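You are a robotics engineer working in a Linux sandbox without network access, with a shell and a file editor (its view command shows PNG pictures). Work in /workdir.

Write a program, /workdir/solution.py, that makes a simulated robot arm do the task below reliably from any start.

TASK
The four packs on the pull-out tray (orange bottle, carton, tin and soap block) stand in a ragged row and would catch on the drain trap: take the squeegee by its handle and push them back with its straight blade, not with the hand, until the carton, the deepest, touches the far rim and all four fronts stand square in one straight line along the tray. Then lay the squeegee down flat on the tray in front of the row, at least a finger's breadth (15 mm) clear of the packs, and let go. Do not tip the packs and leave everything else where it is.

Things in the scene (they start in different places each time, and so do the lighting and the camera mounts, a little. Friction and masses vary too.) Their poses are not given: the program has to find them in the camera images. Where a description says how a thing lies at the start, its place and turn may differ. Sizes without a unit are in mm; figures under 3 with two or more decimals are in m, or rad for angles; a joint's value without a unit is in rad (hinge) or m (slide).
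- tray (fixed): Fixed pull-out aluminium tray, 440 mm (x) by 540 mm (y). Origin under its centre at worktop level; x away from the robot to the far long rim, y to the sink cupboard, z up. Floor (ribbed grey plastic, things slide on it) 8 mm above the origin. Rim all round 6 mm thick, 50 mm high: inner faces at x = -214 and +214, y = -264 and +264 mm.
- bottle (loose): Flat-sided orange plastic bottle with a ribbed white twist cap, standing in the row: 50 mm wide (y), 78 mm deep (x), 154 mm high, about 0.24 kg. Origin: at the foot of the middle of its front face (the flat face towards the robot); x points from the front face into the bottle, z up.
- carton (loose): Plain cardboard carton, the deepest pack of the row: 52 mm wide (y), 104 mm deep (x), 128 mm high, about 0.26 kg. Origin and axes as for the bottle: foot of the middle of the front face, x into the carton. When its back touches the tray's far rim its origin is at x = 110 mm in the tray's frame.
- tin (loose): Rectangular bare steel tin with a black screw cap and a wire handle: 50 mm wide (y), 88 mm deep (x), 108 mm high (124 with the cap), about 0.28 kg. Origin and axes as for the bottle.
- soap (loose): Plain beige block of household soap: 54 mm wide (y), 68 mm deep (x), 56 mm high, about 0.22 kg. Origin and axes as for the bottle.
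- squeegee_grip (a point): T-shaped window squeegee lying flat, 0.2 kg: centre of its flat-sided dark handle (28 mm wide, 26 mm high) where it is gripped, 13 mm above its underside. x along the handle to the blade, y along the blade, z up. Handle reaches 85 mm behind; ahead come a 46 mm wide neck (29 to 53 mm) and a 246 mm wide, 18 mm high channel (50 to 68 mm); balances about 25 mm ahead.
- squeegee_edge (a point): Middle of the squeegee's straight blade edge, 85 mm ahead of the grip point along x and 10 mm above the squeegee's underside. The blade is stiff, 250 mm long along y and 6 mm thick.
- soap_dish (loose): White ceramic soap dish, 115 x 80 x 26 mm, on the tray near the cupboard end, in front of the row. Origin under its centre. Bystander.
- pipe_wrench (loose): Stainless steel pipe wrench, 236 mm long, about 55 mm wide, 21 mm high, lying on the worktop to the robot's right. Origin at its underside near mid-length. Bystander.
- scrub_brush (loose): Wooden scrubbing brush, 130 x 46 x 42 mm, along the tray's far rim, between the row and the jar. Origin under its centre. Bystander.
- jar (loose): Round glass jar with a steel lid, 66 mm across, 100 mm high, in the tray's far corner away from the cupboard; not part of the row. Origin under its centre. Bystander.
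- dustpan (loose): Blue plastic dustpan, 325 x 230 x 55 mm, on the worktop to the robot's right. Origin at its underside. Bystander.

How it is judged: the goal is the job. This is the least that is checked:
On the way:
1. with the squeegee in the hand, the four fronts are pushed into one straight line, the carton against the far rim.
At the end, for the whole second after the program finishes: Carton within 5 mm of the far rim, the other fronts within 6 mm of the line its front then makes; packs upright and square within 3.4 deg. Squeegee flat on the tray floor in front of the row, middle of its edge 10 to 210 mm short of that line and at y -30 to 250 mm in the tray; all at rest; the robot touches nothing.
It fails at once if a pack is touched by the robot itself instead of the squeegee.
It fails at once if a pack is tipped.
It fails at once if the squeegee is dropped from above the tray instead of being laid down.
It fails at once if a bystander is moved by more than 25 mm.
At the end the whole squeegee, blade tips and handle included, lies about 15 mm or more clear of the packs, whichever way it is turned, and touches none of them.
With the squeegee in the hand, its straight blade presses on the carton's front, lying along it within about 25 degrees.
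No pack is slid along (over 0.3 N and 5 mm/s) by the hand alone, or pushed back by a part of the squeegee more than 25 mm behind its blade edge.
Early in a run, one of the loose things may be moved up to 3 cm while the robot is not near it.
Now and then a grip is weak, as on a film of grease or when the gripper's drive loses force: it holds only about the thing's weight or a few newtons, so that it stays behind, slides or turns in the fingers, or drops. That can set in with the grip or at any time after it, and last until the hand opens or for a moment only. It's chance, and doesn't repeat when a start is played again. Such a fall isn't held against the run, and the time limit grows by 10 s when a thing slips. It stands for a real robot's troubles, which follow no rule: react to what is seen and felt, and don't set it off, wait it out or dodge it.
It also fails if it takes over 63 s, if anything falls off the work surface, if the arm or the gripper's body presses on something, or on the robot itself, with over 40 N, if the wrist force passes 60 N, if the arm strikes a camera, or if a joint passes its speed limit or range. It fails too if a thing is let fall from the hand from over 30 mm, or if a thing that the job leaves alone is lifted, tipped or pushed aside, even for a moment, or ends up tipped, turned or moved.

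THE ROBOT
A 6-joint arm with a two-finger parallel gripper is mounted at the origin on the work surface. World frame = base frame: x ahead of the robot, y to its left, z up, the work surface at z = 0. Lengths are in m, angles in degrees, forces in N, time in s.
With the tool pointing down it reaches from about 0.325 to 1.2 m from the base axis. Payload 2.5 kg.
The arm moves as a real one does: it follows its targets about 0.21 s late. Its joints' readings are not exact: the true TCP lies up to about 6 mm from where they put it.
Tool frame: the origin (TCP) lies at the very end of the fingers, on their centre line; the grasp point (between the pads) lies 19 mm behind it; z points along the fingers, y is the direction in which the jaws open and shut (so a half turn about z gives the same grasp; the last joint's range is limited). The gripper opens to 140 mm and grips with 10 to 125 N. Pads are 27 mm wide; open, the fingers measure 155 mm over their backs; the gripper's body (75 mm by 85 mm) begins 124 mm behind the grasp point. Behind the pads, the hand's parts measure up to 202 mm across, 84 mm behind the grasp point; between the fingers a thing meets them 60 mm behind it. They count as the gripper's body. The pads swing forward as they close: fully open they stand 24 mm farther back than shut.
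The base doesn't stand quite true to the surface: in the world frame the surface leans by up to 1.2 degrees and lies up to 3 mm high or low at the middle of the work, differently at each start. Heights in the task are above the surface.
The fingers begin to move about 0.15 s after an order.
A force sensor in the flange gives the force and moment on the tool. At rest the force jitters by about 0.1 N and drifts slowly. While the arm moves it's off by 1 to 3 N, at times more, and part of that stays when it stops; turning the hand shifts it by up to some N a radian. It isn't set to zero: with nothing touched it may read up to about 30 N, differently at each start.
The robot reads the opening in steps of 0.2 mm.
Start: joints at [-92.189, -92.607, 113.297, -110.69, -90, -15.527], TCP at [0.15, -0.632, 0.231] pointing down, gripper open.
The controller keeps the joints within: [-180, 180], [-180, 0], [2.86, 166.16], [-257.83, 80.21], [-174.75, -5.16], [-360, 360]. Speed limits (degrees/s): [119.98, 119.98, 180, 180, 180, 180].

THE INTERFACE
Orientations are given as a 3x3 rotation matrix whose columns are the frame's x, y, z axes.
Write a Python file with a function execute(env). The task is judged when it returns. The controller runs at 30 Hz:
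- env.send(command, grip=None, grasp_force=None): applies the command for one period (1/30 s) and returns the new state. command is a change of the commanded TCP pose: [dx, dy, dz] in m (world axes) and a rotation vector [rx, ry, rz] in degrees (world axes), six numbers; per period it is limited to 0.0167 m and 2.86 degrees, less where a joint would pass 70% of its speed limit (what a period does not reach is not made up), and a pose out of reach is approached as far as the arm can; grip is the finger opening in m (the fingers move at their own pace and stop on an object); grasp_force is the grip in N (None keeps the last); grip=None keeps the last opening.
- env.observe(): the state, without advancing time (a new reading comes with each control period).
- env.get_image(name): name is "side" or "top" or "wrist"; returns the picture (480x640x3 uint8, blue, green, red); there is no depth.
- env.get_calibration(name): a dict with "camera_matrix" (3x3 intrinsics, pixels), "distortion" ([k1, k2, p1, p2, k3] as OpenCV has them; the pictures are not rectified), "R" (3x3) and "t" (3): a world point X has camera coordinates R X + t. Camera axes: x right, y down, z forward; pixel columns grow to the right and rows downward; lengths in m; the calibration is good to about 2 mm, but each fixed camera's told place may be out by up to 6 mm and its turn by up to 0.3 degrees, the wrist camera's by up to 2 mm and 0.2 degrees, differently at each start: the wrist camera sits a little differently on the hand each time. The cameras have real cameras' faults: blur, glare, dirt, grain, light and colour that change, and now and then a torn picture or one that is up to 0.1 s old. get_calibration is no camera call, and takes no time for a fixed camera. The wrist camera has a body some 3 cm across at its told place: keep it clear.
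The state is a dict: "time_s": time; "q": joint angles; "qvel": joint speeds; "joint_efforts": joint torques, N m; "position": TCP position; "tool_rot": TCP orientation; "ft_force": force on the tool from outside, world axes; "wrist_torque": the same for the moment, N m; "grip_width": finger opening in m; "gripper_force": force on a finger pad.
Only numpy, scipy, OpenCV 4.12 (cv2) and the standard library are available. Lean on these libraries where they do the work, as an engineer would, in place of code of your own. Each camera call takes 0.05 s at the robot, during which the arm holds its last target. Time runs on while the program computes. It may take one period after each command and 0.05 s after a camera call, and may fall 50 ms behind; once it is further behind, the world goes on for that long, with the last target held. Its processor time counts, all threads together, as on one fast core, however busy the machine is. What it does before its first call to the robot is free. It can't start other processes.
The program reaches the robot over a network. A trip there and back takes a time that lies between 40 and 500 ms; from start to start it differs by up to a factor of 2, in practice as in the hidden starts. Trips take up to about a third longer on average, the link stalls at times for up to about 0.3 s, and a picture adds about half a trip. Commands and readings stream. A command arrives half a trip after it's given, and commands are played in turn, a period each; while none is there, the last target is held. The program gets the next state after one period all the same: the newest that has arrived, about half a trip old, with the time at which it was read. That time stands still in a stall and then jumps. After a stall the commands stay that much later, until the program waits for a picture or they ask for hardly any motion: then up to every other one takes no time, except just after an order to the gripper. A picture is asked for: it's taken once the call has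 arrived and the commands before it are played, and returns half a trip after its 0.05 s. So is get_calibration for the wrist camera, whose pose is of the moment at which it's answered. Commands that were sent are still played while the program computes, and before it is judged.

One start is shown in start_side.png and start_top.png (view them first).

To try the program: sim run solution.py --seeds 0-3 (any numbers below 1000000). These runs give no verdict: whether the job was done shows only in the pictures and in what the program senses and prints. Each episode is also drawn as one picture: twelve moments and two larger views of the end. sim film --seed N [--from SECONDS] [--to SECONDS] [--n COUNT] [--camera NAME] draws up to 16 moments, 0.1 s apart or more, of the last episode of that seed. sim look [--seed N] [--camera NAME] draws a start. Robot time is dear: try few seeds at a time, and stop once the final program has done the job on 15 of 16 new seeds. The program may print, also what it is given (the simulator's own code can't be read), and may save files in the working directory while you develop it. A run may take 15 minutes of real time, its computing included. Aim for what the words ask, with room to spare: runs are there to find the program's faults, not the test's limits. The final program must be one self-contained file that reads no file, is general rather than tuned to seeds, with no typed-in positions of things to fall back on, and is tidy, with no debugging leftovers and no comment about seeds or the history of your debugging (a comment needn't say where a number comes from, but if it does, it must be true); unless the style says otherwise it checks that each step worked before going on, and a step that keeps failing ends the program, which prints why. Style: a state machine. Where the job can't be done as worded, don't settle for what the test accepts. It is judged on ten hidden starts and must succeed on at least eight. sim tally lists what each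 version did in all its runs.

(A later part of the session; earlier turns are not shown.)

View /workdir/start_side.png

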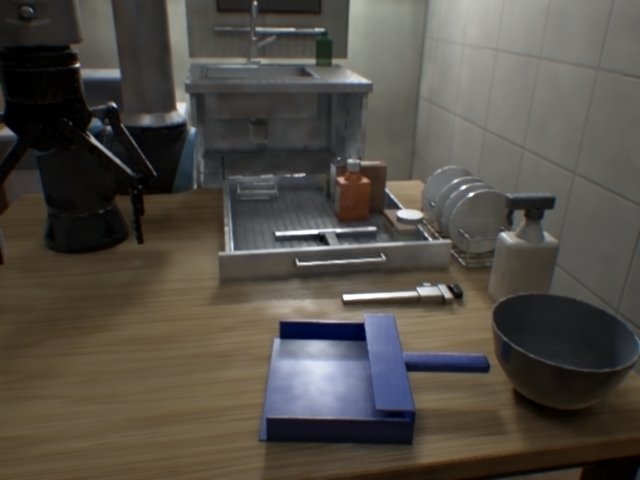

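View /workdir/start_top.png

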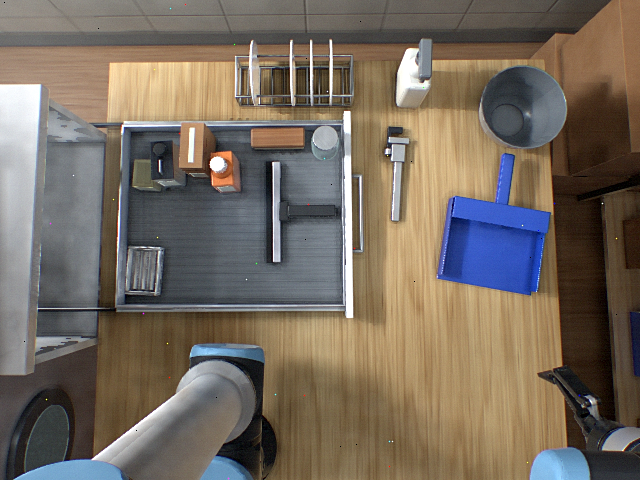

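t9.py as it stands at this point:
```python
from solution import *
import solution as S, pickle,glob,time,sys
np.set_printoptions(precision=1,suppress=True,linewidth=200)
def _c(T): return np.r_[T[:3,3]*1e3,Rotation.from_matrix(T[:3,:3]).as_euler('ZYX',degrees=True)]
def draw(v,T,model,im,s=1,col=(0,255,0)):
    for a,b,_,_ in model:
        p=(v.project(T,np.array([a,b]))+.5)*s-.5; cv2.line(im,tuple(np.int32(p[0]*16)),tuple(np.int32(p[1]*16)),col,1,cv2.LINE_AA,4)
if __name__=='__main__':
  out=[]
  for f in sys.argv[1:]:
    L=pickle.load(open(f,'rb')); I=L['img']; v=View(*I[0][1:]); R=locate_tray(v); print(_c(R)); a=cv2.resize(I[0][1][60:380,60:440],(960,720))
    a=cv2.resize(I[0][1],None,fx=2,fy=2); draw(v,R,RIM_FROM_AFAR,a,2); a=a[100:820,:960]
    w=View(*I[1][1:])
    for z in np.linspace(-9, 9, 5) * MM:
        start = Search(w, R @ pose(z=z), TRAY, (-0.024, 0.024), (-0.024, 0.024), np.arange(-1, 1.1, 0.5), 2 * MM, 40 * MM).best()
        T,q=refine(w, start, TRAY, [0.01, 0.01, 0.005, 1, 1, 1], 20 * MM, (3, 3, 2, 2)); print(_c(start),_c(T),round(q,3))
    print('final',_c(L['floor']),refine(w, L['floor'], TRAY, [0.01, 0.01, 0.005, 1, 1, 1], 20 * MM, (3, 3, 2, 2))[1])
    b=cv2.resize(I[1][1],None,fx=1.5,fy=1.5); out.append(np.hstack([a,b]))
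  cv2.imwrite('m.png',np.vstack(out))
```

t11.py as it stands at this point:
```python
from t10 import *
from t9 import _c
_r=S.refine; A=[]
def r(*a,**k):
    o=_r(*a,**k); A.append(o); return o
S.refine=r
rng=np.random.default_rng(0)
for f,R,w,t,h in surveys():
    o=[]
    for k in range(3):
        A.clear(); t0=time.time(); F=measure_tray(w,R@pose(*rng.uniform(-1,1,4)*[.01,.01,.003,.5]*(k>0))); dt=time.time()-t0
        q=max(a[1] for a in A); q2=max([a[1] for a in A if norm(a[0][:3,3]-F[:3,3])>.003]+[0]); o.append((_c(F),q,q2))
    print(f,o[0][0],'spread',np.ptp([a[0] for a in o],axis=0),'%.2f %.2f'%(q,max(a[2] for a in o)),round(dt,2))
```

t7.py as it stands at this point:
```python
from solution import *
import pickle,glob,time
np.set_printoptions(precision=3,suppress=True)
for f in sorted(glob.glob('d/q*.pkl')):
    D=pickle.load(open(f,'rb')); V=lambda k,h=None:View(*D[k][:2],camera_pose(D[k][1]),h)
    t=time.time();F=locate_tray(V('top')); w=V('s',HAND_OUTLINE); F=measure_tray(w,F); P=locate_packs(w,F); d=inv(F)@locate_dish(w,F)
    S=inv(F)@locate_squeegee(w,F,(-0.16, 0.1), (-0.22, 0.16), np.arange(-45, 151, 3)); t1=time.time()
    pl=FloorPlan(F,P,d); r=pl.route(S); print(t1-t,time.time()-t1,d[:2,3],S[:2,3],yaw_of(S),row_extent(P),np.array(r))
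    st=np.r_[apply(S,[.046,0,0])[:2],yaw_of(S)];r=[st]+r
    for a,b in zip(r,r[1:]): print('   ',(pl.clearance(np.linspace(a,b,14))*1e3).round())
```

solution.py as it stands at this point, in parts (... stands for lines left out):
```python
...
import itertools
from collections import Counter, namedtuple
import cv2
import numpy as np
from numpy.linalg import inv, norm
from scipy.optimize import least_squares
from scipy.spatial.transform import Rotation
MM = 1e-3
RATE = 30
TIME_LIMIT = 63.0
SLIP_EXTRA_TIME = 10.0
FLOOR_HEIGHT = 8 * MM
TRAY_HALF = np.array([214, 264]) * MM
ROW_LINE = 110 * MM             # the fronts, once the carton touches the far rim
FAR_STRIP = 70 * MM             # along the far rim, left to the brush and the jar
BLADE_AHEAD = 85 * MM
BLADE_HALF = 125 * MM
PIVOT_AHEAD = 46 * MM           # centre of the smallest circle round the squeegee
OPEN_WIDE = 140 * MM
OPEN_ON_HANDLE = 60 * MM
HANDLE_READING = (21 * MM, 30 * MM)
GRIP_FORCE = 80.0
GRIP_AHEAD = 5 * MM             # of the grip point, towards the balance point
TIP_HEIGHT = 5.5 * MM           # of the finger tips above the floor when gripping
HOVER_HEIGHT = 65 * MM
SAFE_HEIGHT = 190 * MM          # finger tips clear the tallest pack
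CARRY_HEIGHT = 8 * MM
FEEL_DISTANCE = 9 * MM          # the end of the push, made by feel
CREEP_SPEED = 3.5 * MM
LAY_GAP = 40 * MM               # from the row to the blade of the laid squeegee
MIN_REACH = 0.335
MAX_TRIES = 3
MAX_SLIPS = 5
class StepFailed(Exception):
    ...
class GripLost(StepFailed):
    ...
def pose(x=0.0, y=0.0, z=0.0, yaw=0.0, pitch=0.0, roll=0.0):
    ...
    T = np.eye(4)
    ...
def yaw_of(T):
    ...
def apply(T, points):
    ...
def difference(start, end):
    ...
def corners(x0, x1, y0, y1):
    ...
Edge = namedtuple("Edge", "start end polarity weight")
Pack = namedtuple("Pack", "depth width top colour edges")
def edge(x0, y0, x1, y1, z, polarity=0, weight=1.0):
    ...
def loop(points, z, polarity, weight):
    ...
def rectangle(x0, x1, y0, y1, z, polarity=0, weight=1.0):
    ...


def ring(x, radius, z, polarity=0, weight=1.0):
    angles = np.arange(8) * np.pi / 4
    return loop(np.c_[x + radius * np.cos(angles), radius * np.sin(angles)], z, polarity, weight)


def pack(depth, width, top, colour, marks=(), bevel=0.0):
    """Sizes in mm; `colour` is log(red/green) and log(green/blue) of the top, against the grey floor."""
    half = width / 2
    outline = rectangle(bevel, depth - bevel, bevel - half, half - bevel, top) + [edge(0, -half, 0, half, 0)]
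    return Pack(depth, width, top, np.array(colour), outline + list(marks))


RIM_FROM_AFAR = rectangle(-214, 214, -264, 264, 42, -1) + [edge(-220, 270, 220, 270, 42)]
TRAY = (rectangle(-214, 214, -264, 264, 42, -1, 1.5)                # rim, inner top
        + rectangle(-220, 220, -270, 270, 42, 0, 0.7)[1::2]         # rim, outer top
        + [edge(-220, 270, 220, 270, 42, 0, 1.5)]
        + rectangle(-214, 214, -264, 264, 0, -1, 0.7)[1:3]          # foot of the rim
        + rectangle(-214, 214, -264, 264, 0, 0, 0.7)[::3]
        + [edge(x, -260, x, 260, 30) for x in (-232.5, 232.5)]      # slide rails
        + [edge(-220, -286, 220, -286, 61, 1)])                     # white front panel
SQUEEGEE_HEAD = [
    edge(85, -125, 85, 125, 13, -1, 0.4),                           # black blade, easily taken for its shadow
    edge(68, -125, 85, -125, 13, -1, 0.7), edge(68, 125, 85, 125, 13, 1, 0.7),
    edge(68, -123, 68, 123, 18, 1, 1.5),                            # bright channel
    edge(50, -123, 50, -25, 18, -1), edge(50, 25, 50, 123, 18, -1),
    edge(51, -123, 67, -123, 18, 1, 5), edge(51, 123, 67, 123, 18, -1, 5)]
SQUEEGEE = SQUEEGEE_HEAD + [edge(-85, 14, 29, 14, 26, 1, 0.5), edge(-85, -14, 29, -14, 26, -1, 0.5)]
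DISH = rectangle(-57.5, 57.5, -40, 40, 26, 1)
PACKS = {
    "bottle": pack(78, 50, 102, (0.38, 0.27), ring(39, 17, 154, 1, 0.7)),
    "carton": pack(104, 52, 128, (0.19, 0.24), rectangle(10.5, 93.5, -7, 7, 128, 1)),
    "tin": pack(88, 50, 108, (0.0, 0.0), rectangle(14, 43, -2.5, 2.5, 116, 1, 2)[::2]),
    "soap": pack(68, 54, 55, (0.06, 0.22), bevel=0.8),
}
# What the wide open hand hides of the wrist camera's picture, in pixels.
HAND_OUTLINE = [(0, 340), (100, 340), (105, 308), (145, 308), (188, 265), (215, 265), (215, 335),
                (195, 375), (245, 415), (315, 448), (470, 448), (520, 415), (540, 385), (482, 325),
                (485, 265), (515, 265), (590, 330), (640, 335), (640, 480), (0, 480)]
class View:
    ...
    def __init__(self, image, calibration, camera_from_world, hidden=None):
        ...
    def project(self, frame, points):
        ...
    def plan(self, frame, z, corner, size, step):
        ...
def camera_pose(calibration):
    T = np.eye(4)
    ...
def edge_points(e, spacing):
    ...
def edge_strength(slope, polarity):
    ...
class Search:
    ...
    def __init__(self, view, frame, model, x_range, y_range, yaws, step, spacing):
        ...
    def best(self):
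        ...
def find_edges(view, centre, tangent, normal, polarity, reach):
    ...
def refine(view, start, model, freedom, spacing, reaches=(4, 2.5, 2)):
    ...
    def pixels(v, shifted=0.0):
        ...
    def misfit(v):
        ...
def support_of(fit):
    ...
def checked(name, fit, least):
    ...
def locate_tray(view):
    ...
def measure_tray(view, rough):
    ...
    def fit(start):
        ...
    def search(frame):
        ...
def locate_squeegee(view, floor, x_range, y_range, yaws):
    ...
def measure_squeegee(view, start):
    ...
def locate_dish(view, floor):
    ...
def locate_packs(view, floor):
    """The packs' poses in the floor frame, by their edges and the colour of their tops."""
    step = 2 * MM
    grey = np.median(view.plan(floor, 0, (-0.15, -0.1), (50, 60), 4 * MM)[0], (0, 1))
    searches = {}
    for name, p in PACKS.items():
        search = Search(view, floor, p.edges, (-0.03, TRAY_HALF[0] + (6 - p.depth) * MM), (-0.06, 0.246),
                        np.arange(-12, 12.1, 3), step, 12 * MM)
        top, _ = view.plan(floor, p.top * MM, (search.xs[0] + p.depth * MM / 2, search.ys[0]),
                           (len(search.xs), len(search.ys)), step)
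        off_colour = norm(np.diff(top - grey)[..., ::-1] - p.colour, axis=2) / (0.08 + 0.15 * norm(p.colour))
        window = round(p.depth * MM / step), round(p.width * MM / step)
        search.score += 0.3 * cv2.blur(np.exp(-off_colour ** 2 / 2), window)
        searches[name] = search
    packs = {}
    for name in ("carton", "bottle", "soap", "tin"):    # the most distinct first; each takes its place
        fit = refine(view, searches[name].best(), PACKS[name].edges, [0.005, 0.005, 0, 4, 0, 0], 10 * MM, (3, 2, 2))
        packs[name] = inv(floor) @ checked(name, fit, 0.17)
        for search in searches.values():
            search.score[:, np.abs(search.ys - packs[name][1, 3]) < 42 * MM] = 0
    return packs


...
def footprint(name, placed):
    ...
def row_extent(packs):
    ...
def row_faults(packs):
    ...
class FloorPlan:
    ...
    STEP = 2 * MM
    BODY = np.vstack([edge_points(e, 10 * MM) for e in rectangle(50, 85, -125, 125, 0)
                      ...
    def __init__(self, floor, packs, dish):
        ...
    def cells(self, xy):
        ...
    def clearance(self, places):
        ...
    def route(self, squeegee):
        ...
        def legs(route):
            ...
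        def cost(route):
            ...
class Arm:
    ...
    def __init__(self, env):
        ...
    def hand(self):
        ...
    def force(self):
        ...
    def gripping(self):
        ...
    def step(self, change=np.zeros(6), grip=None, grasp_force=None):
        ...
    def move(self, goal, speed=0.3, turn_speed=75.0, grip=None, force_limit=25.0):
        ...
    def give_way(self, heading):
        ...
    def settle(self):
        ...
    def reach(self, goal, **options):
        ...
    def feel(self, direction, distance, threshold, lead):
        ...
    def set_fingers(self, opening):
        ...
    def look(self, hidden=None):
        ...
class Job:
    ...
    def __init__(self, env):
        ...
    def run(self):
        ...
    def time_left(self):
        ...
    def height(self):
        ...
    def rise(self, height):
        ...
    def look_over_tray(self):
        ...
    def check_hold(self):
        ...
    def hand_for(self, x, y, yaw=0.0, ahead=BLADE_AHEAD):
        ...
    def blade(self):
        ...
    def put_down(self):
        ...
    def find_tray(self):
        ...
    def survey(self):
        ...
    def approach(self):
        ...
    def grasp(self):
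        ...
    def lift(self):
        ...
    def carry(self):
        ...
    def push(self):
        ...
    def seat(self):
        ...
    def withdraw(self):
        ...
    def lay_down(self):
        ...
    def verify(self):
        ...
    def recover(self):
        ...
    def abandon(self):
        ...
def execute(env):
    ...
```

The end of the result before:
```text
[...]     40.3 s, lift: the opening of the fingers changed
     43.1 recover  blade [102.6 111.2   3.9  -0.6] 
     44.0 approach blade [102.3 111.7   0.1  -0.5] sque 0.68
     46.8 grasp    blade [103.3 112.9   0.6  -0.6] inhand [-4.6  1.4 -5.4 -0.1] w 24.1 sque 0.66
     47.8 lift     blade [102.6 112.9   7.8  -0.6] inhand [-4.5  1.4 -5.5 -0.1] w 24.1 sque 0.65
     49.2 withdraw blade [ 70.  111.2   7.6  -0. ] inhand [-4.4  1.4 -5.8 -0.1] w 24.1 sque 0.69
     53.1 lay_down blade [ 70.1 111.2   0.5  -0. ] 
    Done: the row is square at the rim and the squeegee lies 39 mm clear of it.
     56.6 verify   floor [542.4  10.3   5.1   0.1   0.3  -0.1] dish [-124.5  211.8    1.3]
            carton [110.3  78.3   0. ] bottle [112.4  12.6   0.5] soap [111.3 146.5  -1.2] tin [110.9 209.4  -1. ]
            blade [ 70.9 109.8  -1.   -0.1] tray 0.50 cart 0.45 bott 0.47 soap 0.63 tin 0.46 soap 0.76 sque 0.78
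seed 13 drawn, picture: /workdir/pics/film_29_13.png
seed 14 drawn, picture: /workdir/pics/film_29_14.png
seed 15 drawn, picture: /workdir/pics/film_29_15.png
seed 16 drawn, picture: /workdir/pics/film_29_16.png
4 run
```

```bash
cd /workdir; cat > t14.py <<'E'
from t9 import *
from t9 import _c
out=[]
for f in (sys.argv[1:] or sorted(glob.glob('d/r*.pkl')))[:12]:
    L=pickle.load(open(f,'rb')); i=L['img'][-1]; w=View(*i[1:]); F=L['floor']; P=locate_packs(w,F)
    print(f,' '.join('%s %s'%(k,_c(p)[[0,3]]) for k,p in P.items()))
    b=cv2.resize(i[1],None,fx=2.4,fy=2.4,interpolation=cv2.INTER_CUBIC);b=cv2.resize(np.uint8(w.image-20),None,fx=2.4,fy=2.4,interpolation=cv2.INTER_CUBIC);b0=b.copy()
    for k,p in P.items(): draw(w,F@p,PACKS[k].edges,b,2.4)
    out.append(cv2.addWeighted(b,.5,b0,.5,0)[40:680,950:1330])
while len(out)%5: out.append(out[0]*0)
cv2.imwrite('m.png',np.vstack([np.hstack(out[i:i+5]) for i in range(0,len(out),5)]))
E
python3 t14.py
```

View /workdir/m.png

```text
d/r17949.pkl carton [110.3   0. ] bottle [112.4   0.5] soap [111.3  -1.2] tin [110.9  -1. ]
d/r18364.pkl carton [110.3  -0.5] bottle [112.3   0.2] soap [112.4   0.3] tin [110.7  -0.7]
d/r18766.pkl carton [110.2  -0.5] bottle [111.3   0.1] soap [110.9  -1.1] tin [110.1  -0.2]
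d/r19002.pkl carton [111.1   0.1] bottle [112.7  -0.1] soap [112.2  -0.7] tin [112.5  -0.6]
d/r19141.pkl carton [110.4  -0.1] bottle [106.    0.6] soap [110.9   0.3] tin [110.8   0.1]
d/r19774.pkl carton [110.8   0.2] bottle [112.   -0.2] soap [110.9   0.3] tin [110.7  -0.7]
d/r21636.pkl carton [111.5   0.1] bottle [112.5   0.9] soap [111.3  -1.2] tin [110.6  -0.6]
d/r22490.pkl carton [110.5   0.1] bottle [111.1   1.5] soap [111.   -0.2] tin [110.    0.4]
```

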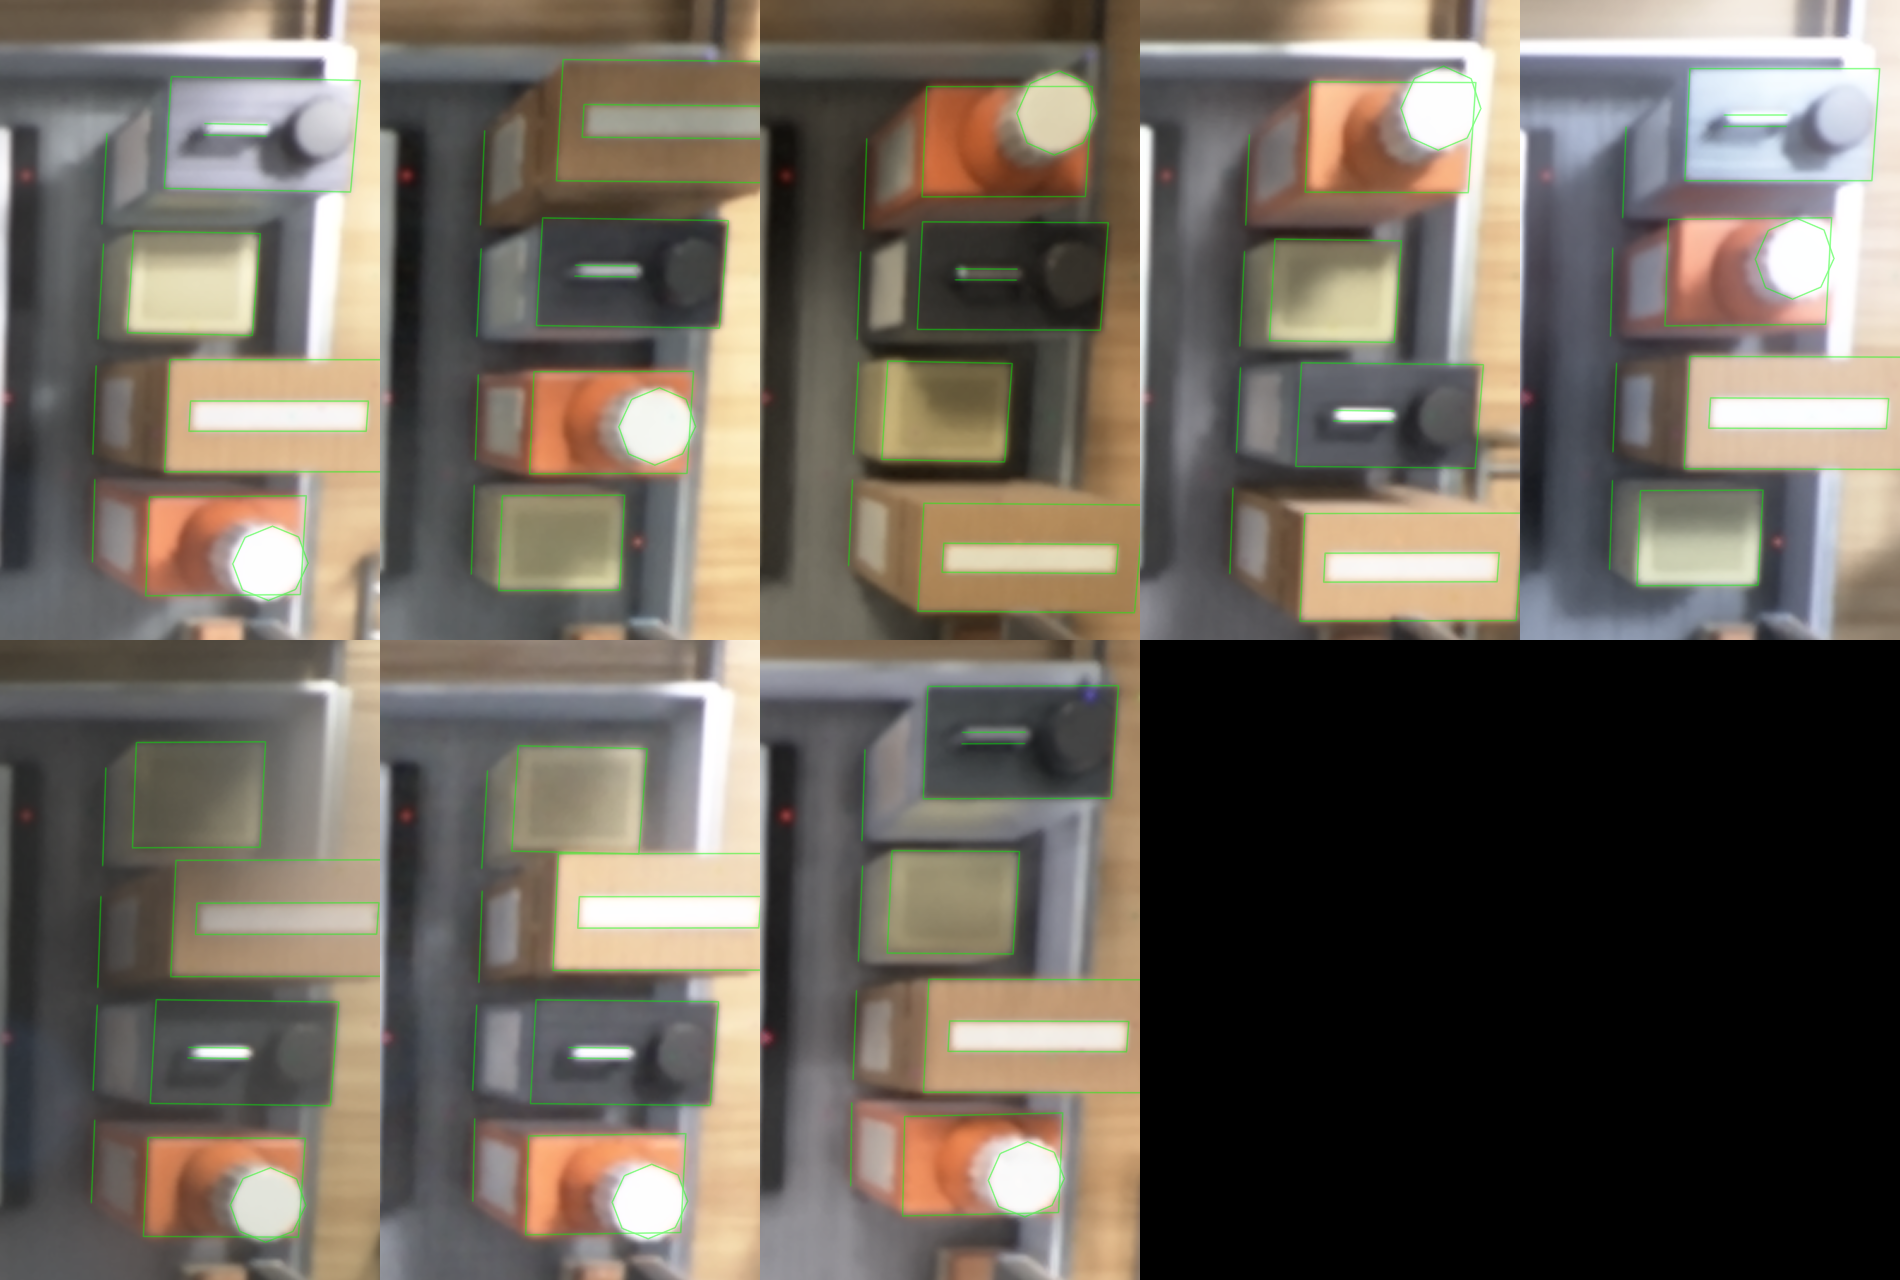

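```bash
cd /workdir; python3 - <<'E'
s=open('solution.py').read()
a='''        fit = refine(view, searches[name].best(), PACKS[name].edges, [0.005, 0.005, 0, 4, 0, 0], 10 * MM, (3, 2, 2))
        packs[name] = inv(floor) @ checked(name, fit, 0.17)
'''
b='''        starts = [searches[name].best() @ pose(x * MM) for x in (-4, 0, 4)]
        fits = [refine(view, s, PACKS[name].edges, [0.005, 0.005, 0, 4, 0, 0], 10 * MM, (3, 2, 2)) for s in starts]
        packs[name] = inv(floor) @ checked(name, max(fits, key=support_of), 0.17)
'''
assert a in s; s=s.replace(a,b)
s=s.replace("top) + [edge(0, -half, 0, half, 0)]","top)\n    outline.append(edge(0, -half, 0, half, 0, weight=2))        # foot of the front")
open('solution.py','w').write(s)
E
python3 t14.py; python3 t11.py; sed -n '/^class Job/,$p' solution.py
```

```text
d/r17949.pkl carton [110.3   0. ] bottle [112.6   0.6] soap [111.4  -1.2] tin [110.9  -1. ]
d/r18364.pkl carton [110.3  -0.4] bottle [112.3   0.2] soap [112.5   0.3] tin [110.8  -0.7]
d/r18766.pkl carton [115.   -0.3] bottle [111.2   0.6] soap [111.   -1.1] tin [110.   -0.2]
d/r19002.pkl carton [111.1   0.1] bottle [112.9  -0. ] soap [112.4  -0.7] tin [116.5  -0.7]
d/r19141.pkl carton [110.4  -0.1] bottle [105.9   0.6] soap [111.    0.3] tin [110.8   0.1]
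d/r19774.pkl carton [115.8   1. ] bottle [112.   -0.2] soap [111.6   0.3] tin [111.   -0.7]
d/r21636.pkl carton [111.5   0.1] bottle [112.6   0.8] soap [112.7  -1.4] tin [116.5  -0.6]
d/r22490.pkl carton [110.5   0.1] bottle [111.1   1.6] soap [111.1  -0.2] tin [110.1   0.4]
d/q18681.pkl [497.9 -84.1   1.4   0.1   0.3   0.2] spread [0. 0. 0. 0. 0. 0.] 0.56 0.47 1.59
d/q20025.pkl [503.3 -83.5   6.4   0.2  -0.6   1.4] spread [0. 0. 0. 0. 0. 0.] 0.54 0.45 1.87
d/q21799.pkl [444.7  35.5   8.6   0.2   0.9   0.5] spread [0. 0. 0. 0. 0. 0.] 0.50 0.39 1.15
d/q22875.pkl [476.   12.9   3.4   0.1   0.6   0.2] spread [0.  0.  0.1 0.  0.1 0. ] 0.47 0.40 1.01
d/r17949.pkl [542.4  10.3   5.1   0.1   0.1  -0.1] spread [0. 0. 0. 0. 0. 0.] 0.48 0.40 1.24
d/r17949.pkl [542.3  10.3   4.9   0.1   0.1  -0.1] spread [0. 0. 0. 0. 0. 0.] 0.49 0.40 1.13
d/r17949.pkl [542.4  10.3   5.1   0.1   0.3  -0.1] spread [0. 0. 0. 0. 0. 0.] 0.50 0.41 1.19
d/r18364.pkl [486.2  -3.5  -2.5   0.2  -0.4   0.1] spread [0. 0. 0. 0. 0. 0.] 0.50 0.37 1.47
d/r18364.pkl [486.   -3.9  -2.5   0.1  -0.4   0.1] spread [0. 0. 0. 0. 0. 0.] 0.46 0.38 1.08
d/r18766.pkl [472.6 -43.5   7.7  -0.   -0.2   1.4] spread [0.  0.  0.1 0.  0.  0. ] 0.55 0.49 1.14
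d/r18766.pkl [473.  -43.5   8.    0.    0.    1.4] spread [0. 0. 0. 0. 0. 0.] 0.51 0.44 1.32
d/r19002.pkl [567.  -59.4   4.    0.1   0.1   0.7] spread [0. 0. 0. 0. 0. 0.] 0.56 0.45 1.17
d/r19002.pkl [567.3 -59.6   4.1   0.1   0.4   0.7] spread [0. 0. 0. 0. 0. 0.] 0.54 0.43 1.03
d/r19141.pkl [507.1 -66.6   3.7   0.1  -0.4   1.1] spread [0. 0. 0. 0. 0. 0.] 0.49 0.42 1.26
d/r19141.pkl [507.5 -66.8   3.7   0.1  -0.2   1.2] spread [0. 0. 0. 0. 0. 0.] 0.49 0.41 1.14
d/r19141.pkl [507.6 -66.9   3.8   0.1  -0.2   1.3] spread [0. 0. 0. 0. 0. 0.] 0.48 0.41 1.23
d/r19774.pkl [526.6  22.6   7.3   0.1  -0.8   0.8] spread [0. 0. 0. 0. 0. 0.] 0.44 0.37 1.56
d/r19774.pkl [526.6  22.8   7.1   0.1  -1.    0.7] spread [0. 0. 0. 0. 0. 0.] 0.41 0.34 1.04
d/r21636.pkl [519.6   6.9   1.7   0.1  -0.7  -0.1] spread [0. 0. 0. 0. 0. 0.] 0.51 0.39 1.03
d/r21636.pkl [519.7   6.8   1.5   0.1  -0.7  -0. ] spread [0. 0. 0. 0. 0. 0.] 0.51 0.40 1.14
d/r21636.pkl [519.6   6.8   1.5   0.1  -0.7  -0.1] spread [0. 0. 0. 0. 0. 0.] 0.48 0.40 1.17
d/r22490.pkl [531.4  11.5   4.7   0.2   1.1   1. ] spread [0. 0. 0. 0. 0. 0.] 0.46 0.38 1.37
d/r22490.pkl [531.2  11.5   4.8   0.1   1.1   1. ] spread [0. 0. 0. 0. 0. 0.] 0.47 0.36 1.7
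class Job:
    """Each state is a method that returns the next state, or None at the end."""

    def __init__(self, env):
        self.env, self.arm = env, Arm(env)
        self.floor = None           # in the world
        self.squeegee = None        # in the world, as last seen
        self.in_hand = None         # the squeegee in the hand frame, while it is held
        self.as_gripped = None      # the same when the fingers had just closed
        self.packs = self.dish = None       # in the floor frame
        self.rest_height = 0.0      # of the lying squeegee in the floor frame, as seen from close by
        self.row_touched = False    # since the packs were last measured
        self.row_done = False
        self.deadline = TIME_LIMIT

    def run(self):
        state, failures = self.find_tray, Counter()
        while state:
            try:
                state = state()
            except StepFailed as error:
                print(f"{self.arm.state['time_s']:.1f} s, {state.__name__}: {error}")
                what, limit = state.__name__, MAX_TRIES
                if isinstance(error, GripLost):
                    what, limit, self.deadline = "the grip", MAX_SLIPS, TIME_LIMIT + SLIP_EXTRA_TIME
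                failures[what] += 1
                holding = self.in_hand is not None
                if state == self.abandon:
                    state = None
                elif failures[what] >= limit:
                    print(f"Giving up: {what} keeps failing.")
                    state = self.abandon if holding else None
                elif holding:
                    state = self.recover
                elif state not in (self.find_tray, self.verify):
                    state = self.survey

    # Helpers

    def time_left(self):
        return self.deadline - self.arm.state["time_s"]

    def height(self):
        return (inv(self.floor) @ self.arm.target)[2, 3]

    def rise(self, height):
        if self.height() < height - MM:
            self.arm.move(pose(z=height - self.height()) @ self.arm.target)

    def look_over_tray(self):
        """From high above the tray, measure all that is on it."""
        self.rise(SAFE_HEIGHT)
        self.arm.reach(self.floor @ pose(-0.035, 0.035, 0.385, yaw=90, pitch=-5), grip=OPEN_WIDE)
        view = self.arm.look(HAND_OUTLINE)
        self.floor = measure_tray(view, self.floor)
        self.packs, self.row_touched = locate_packs(view, self.floor), False
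        self.dish = inv(self.floor) @ locate_dish(view, self.floor)
        self.squeegee = locate_squeegee(view, self.floor, (-0.16, 0.1), (-0.22, 0.16), np.arange(-45, 151, 3))

    def check_hold(self):
        """Measure the squeegee in the hand; it must be where it was, or the grip has slipped."""
        for _ in range(2):
            view = self.arm.look()
            try:
                self.squeegee = measure_squeegee(view, self.arm.hand @ self.in_hand)
            except StepFailed:
                continue
            now = inv(self.arm.hand) @ self.squeegee
            moved = inv(self.as_gripped) @ now
            if norm(moved[:2, 3]) < 4 * MM and abs(moved[2, 3]) < 4 * MM and abs(yaw_of(moved)) < 1.5:
                self.in_hand = now
                return
        raise GripLost("the squeegee moved in the fingers")

    def hand_for(self, x, y, yaw=0.0, ahead=BLADE_AHEAD):
        """The hand pose that carries the point `ahead` of the squeegee's grip point to x, y on the tray."""
        height = self.rest_height + CARRY_HEIGHT
        return self.floor @ pose(x, y, height, yaw) @ pose(-ahead) @ inv(self.in_hand)

    def blade(self):
        """The middle of the blade's edge in the floor frame, as last seen."""
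        return inv(self.floor) @ self.squeegee @ pose(BLADE_AHEAD)

    def put_down(self):
        """Lower the squeegee until the floor carries it, and let go."""
        self.arm.held_width = None
        self.arm.settle()
        down = -self.floor[:3, 2]
        drop = self.height() + self.in_hand[2, 3] - self.rest_height
        if self.arm.state["grip_width"] > HANDLE_READING[0] and drop > MM:
            landed = self.arm.feel(down, drop - 1.5 * MM, 3.0, 0.9 * MM)
            if not landed and self.arm.gripping and not self.arm.feel(down, 10 * MM, 3.0, 0.5 * MM):
                raise StepFailed("the floor is not felt under the squeegee")
        if not self.arm.set_fingers(OPEN_ON_HANDLE):
            raise StepFailed("the fingers do not open")
        self.squeegee, self.in_hand = self.arm.hand @ self.in_hand, None

    # States

    def find_tray(self):
        calibration = self.env.get_calibration("top")
        self.floor = locate_tray(View(self.env.get_image("top"), calibration, camera_pose(calibration)))
        return self.survey

    def survey(self):
        self.look_over_tray()
        return self.approach

    def approach(self):
        """Hover over the handle and measure the squeegee from close by; follow it if it has moved."""
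        for _ in range(MAX_TRIES):
            seen = inv(self.floor) @ self.squeegee
            x, y, yaw = seen[0, 3], seen[1, 3], yaw_of(seen)
            above = self.floor @ pose(x, y, 0, yaw)
            if self.height() > SAFE_HEIGHT:
                self.arm.move(above @ pose(z=SAFE_HEIGHT), grip=OPEN_ON_HANDLE)
            self.arm.reach(above @ pose(z=HOVER_HEIGHT), grip=OPEN_ON_HANDLE)
            self.squeegee = locate_squeegee(self.arm.look(), self.floor, (x - 0.06, x + 0.06),
                                            (y - 0.06, y + 0.06), yaw + np.arange(-30, 31, 2))
            found = inv(above) @ self.squeegee
            if norm(found[:2, 3]) < 12 * MM and abs(found[2, 3]) < 10 * MM and abs(yaw_of(found)) < 5:
                self.rest_height = max(found[2, 3], 0)
                return self.grasp
        raise StepFailed("the squeegee is not found flat on the floor below the hand")

    def grasp(self):
        goal = self.squeegee @ pose(GRIP_AHEAD, 0, TIP_HEIGHT)
        self.arm.move(goal @ pose(z=30 * MM), speed=0.15)
        self.arm.reach(goal, speed=0.06, force_limit=12)
        self.in_hand = inv(self.arm.hand) @ self.squeegee
        closed = self.arm.set_fingers(0)
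        if not (closed and HANDLE_READING[0] < self.arm.state["grip_width"] < HANDLE_READING[1]):
            raise GripLost("the fingers did not close firmly on the handle")
        self.squeegee = measure_squeegee(self.arm.look(), self.squeegee)
        self.in_hand = self.as_gripped = inv(self.arm.hand) @ self.squeegee
        self.arm.held_width = self.arm.state["grip_width"]
        return self.lift

    def lift(self):
        self.arm.reach(pose(z=CARRY_HEIGHT) @ self.arm.target, speed=0.05)
        self.check_hold()
        return self.withdraw if self.row_done else self.carry

    def carry(self):
        """Turn the squeegee where there is room, and bring it in front of the row."""
        for x, y, yaw in FloorPlan(self.floor, self.packs, self.dish).route(inv(self.floor) @ self.squeegee):
            self.arm.reach(self.hand_for(x, y, yaw, PIVOT_AHEAD), speed=0.18, turn_speed=70, force_limit=12)
            self.check_hold()
        return self.push

    def push(self):
        """Push the packs nearly home, and check that the blade is still square."""
        self.row_touched = True
        front, middle = row_extent(self.packs)
        stop = ROW_LINE - FEEL_DISTANCE
        if front < stop:
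            self.arm.move(self.hand_for(front - 5 * MM, middle), speed=0.08, force_limit=15)
        self.arm.reach(self.hand_for(stop, middle), speed=0.03, force_limit=18)
        self.check_hold()
        if abs(yaw_of(self.blade())) > 0.25:
            self.arm.reach(self.hand_for(stop, middle), speed=0.01, turn_speed=3, force_limit=15)
        return self.seat

    def seat(self):
        """Push on by feel until the carton meets the far rim: two touches must stop at the same place."""
        forward, stops = self.floor[:3, 0], []
        while len(stops) < 2 or stops[-1] - stops[-2] > 1.5 * MM:
            distance = ROW_LINE + 9 * MM - self.blade()[0, 3]
            touched = self.arm.feel(forward, distance, 7.0, 1.8 * MM)
            self.check_hold()
            if not touched:
                raise StepFailed("the carton is not felt to meet the rim")
            stops.append(self.arm.hand[:3, 3] @ forward)
        blade = self.blade()
        if ROW_LINE - blade[0, 3] > 8 * MM or abs(yaw_of(blade)) > 1.2:
            raise StepFailed("the blade stopped short of the line, or askew")
        self.row_done = True
        return self.withdraw

    def withdraw(self):
        self.arm.reach(self.hand_for(ROW_LINE - LAY_GAP, row_extent(self.packs)[1]), speed=0.08, force_limit=12)
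        self.check_hold()
        return self.lay_down

    def lay_down(self):
        self.put_down()
        return self.verify

    def verify(self):
        """Look at the result; take up the squeegee again if that can mend it in the time left."""
        if self.time_left() < 8:
            self.rise(HOVER_HEIGHT)
            self.arm.settle()
            print("The squeegee is laid down, but no time is left to look at the result.")
            return None
        self.look_over_tray()
        faults = row_faults(self.packs)
        line = self.packs["carton"][0, 3]
        self.row_done &= min(placed[0, 3] for placed in self.packs.values()) > ROW_LINE - 4.5 * MM
        lying = inv(self.floor) @ self.squeegee
        gap = line - apply(lying, corners(-85, 85, -125, 125))[:, 0].max()
        placed = gap > 20 * MM and abs(lying[2, 3]) < 8 * MM
        if not placed:
            faults.append(f"the squeegee lies {gap / MM:.0f} mm from the row, {lying[2, 3] / MM:.0f} mm up")
        if not faults:
            print(f"Done: the row is square at the rim and the squeegee lies {gap / MM:.0f} mm clear of it.")
            return None
        print("Not right: " + "; ".join(faults) + ".")
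        if (self.row_done and placed) or self.time_left() < (16 if self.row_done else 23):
            print("Stopping: another go cannot mend this, or not in time.")
            return None
        return self.approach

    def recover(self):
        """Put the squeegee down, clear of the packs, to take a fresh grip."""
        self.arm.held_width = None
        if self.row_touched:
            self.arm.move(self.arm.target @ pose(-15 * MM), speed=0.08)
        self.put_down()
        self.rise(HOVER_HEIGHT)
        if self.row_touched:
            return self.verify if self.row_done else self.survey
        return self.approach

    def abandon(self):
        self.put_down()
        self.rise(SAFE_HEIGHT)
        return None


def execute(env):
    cv2.setNumThreads(1)
    Job(env).run()
```

```bash
cd /workdir; python3 - <<'E'
s=open('solution.py').read()
a='''        fit = refine(view, searches[name].best(), PACKS[name].edges, [0.005, 0.005, 0, 4, 0, 0], 10 * MM, (3, 2, 2))
        packs[name] = inv(floor) @ checked(name, fit, 0.17)
'''
i=s.index("        starts = [searches");j=s.index("        for search in searches.values()")
s=s[:i]+a+s[j:]
s=s.replace("top)\n    outline.append(edge(0, -half, 0, half, 0, weight=2))        # foot of the front","top) + [edge(0, -half, 0, half, 0)]")
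open('solution.py','w').write(s)
E
cat > t15.py <<'E'
from t9 import *
A={k:[] for k in PACKS}
for f in sorted(glob.glob('d/r*.pkl')):
    L=pickle.load(open(f,'rb')); w=View(*L['img'][-1][1:]); F=L['floor']; P=locate_packs(w,F)
    for k,p in P.items():
        z,y=np.mgrid[140:-20:-1,-35:35]*MM; g=np.float32(w.project(F@p,np.dstack([0*y,y,z])))
        A[k].append(cv2.remap(w.image,g,None,cv2.INTER_CUBIC)-20)
im=cv2.resize(np.uint8(np.hstack([np.median(a,0) for a in A.values()])*1.3),None,fx=5,fy=5)
for z in range(0,140,10): cv2.putText(im,'-%d'%z,(0,(140-z)*5+5),0,.5,(0,255,0))
cv2.imwrite('m.png',im)
E
python3 t15.py
```

View /workdir/m.png

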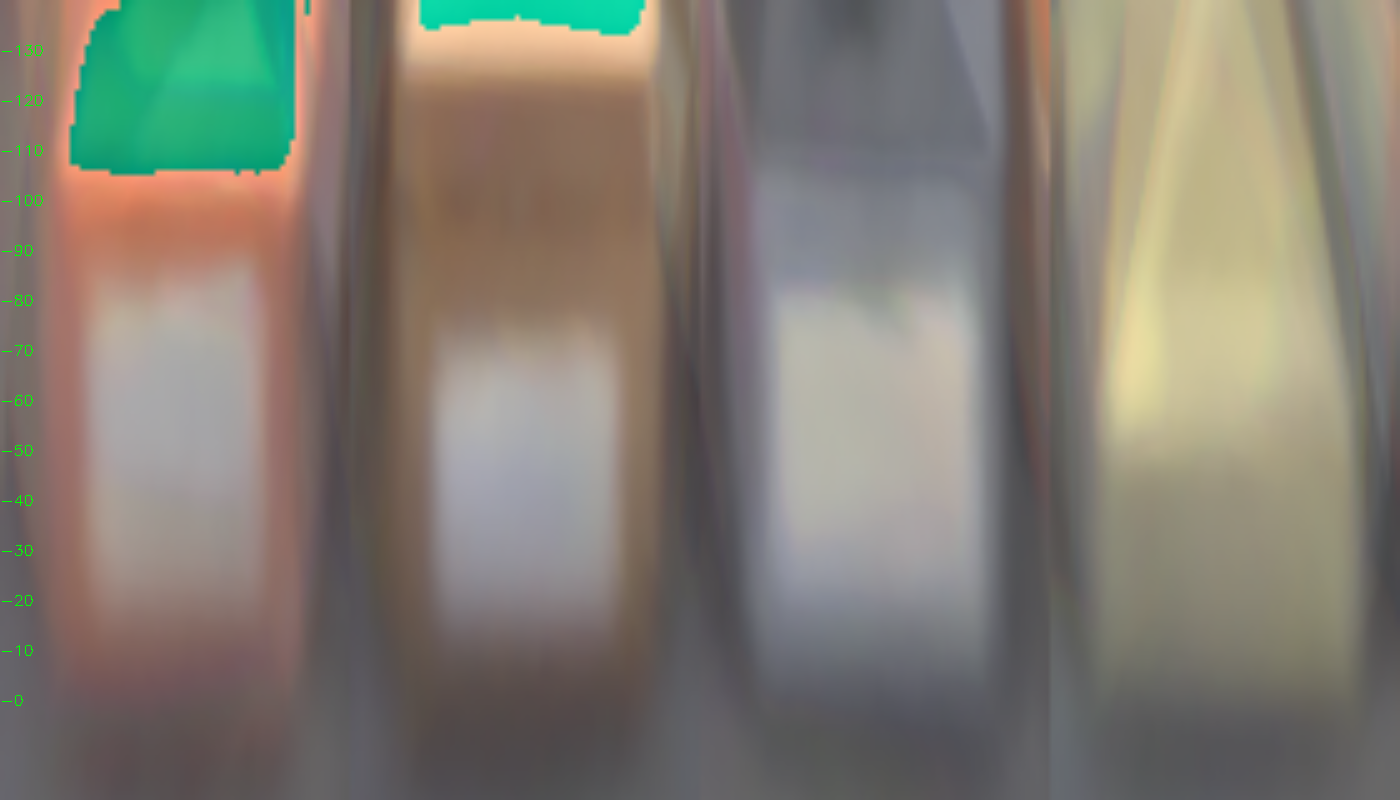

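```bash
cd /workdir; python3 - <<'E'
s=open('solution.py').read()
def rep(a,b):
    global s
    assert s.count(a)==1,a
    s=s.replace(a,b)
rep('''def pack(depth''','''def label(half_width, bottom, top):
    """The lower and upper edge of the label on a pack's front."""
    return [edge(0, -half_width, 0, half_width, z) for z in (bottom, top)]


def pack(depth''')
rep("ring(39, 17, 154, 1, 0.7))","ring(39, 17, 154, 1, 0.7) + label(17, 17, 86))")
rep("-7, 7, 128, 1))","-7, 7, 128, 1) + label(18, 15, 73))")
rep("116, 1, 2)[::2])","116, 1, 2)[::2] + label(20, 17, 84))")
i=s.index("        line = self.packs[\"carton\"]");j=s.index("        if (self.row_done and placed)")
s=s[:i]+'''        fronts = [placed[0, 3] for placed in self.packs.values()]
        self.row_done &= min(fronts) > ROW_LINE - 5 * MM
        lying = inv(self.floor) @ self.squeegee
        gap = min(fronts) - apply(lying, corners(-85, 85, -125, 125))[:, 0].max()
        laid_clear = gap > 20 * MM and abs(lying[2, 3]) < 8 * MM
        if not laid_clear:
            faults.append("the squeegee does not lie flat and clear of the row")
        skew = max(abs(yaw_of(placed)) for placed in self.packs.values())
        print(f"Fronts at {min(fronts) / MM:.1f} to {max(fronts) / MM:.1f} mm, square within {skew:.1f} degrees, "
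              f"squeegee {gap / MM:.0f} mm clear.")
        if not faults:
            print("Done.")
            return None
        print("Not right: " + "; ".join(faults) + ".")
'''+s[j:]
rep("(self.row_done and placed)","(self.row_done and laid_clear)")
rep("        self.row_done = False\n","        self.row_done = False       # the carton was felt to meet the rim\n")
open('solution.py','w').write(s)
E
python3 t14.py; python3 t7.py | grep -v '^    '|cut -c1-170
```

```text
d/r17949.pkl carton [110.4  -0. ] bottle [111.9   0.4] soap [111.3  -1.2] tin [110.9  -1. ]
d/r18364.pkl carton [110.6  -0.6] bottle [112.4  -0. ] soap [112.4   0.3] tin [110.8  -0.7]
d/r18766.pkl carton [110.2  -0.3] bottle [111.5   0. ] soap [110.9  -1.1] tin [110.4  -0.2]
d/r19002.pkl carton [110.9   0.1] bottle [112.7  -0.2] soap [112.2  -0.7] tin [111.4  -0.7]
d/r19141.pkl carton [110.4  -0.1] bottle [111.1   0.3] soap [110.9   0.3] tin [110.7   0.1]
d/r19774.pkl carton [110.9   0.1] bottle [111.9  -0.1] soap [110.9   0.3] tin [110.2  -0.7]
d/r21636.pkl carton [111.4   0.1] bottle [112.3   0.7] soap [111.3  -1.2] tin [110.9  -0.5]
d/r22490.pkl carton [110.5   0.1] bottle [111.3   1.4] soap [111.   -0.2] tin [109.8   0.4]
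1.5856499671936035 0.07067584991455078 [-0.121  0.208] [ 0.005 -0.158] 92.45326477414913 (np.float64(0.06438296833569443), np.float64(0.1115165597106737)) [[-0.02  -0.09 
 [-0.02  -0.09   0.   ]
 [-0.011  0.112  0.   ]]
1.8869683742523193 0.06746578216552734 [-0.127  0.209] [-0.03  -0.157] 90.76788939975106 (np.float64(0.04910880287621407), np.float64(0.112779284522228)) [[-0.035 -0.09  
 [-0.035 -0.09   0.   ]
 [-0.026  0.113  0.   ]]
1.5197029113769531 0.06872129440307617 [-0.133  0.211] [-0.006 -0.163] 103.71227686016107 (np.float64(0.04893911680054187), np.float64(0.10947063362167592)) [[ -0.02   -0
 [ -0.02   -0.11    0.   ]
 [ -0.026   0.109   0.   ]]
2.4707515239715576 0.1335453987121582 [-0.126  0.21 ] [-0.069 -0.168] 85.75225891223947 (np.float64(0.058047982805473006), np.float64(0.11022845212644447)) [[-0.05  -0.09
 [-0.05  -0.09   0.   ]
 [-0.017  0.11   0.   ]]
```

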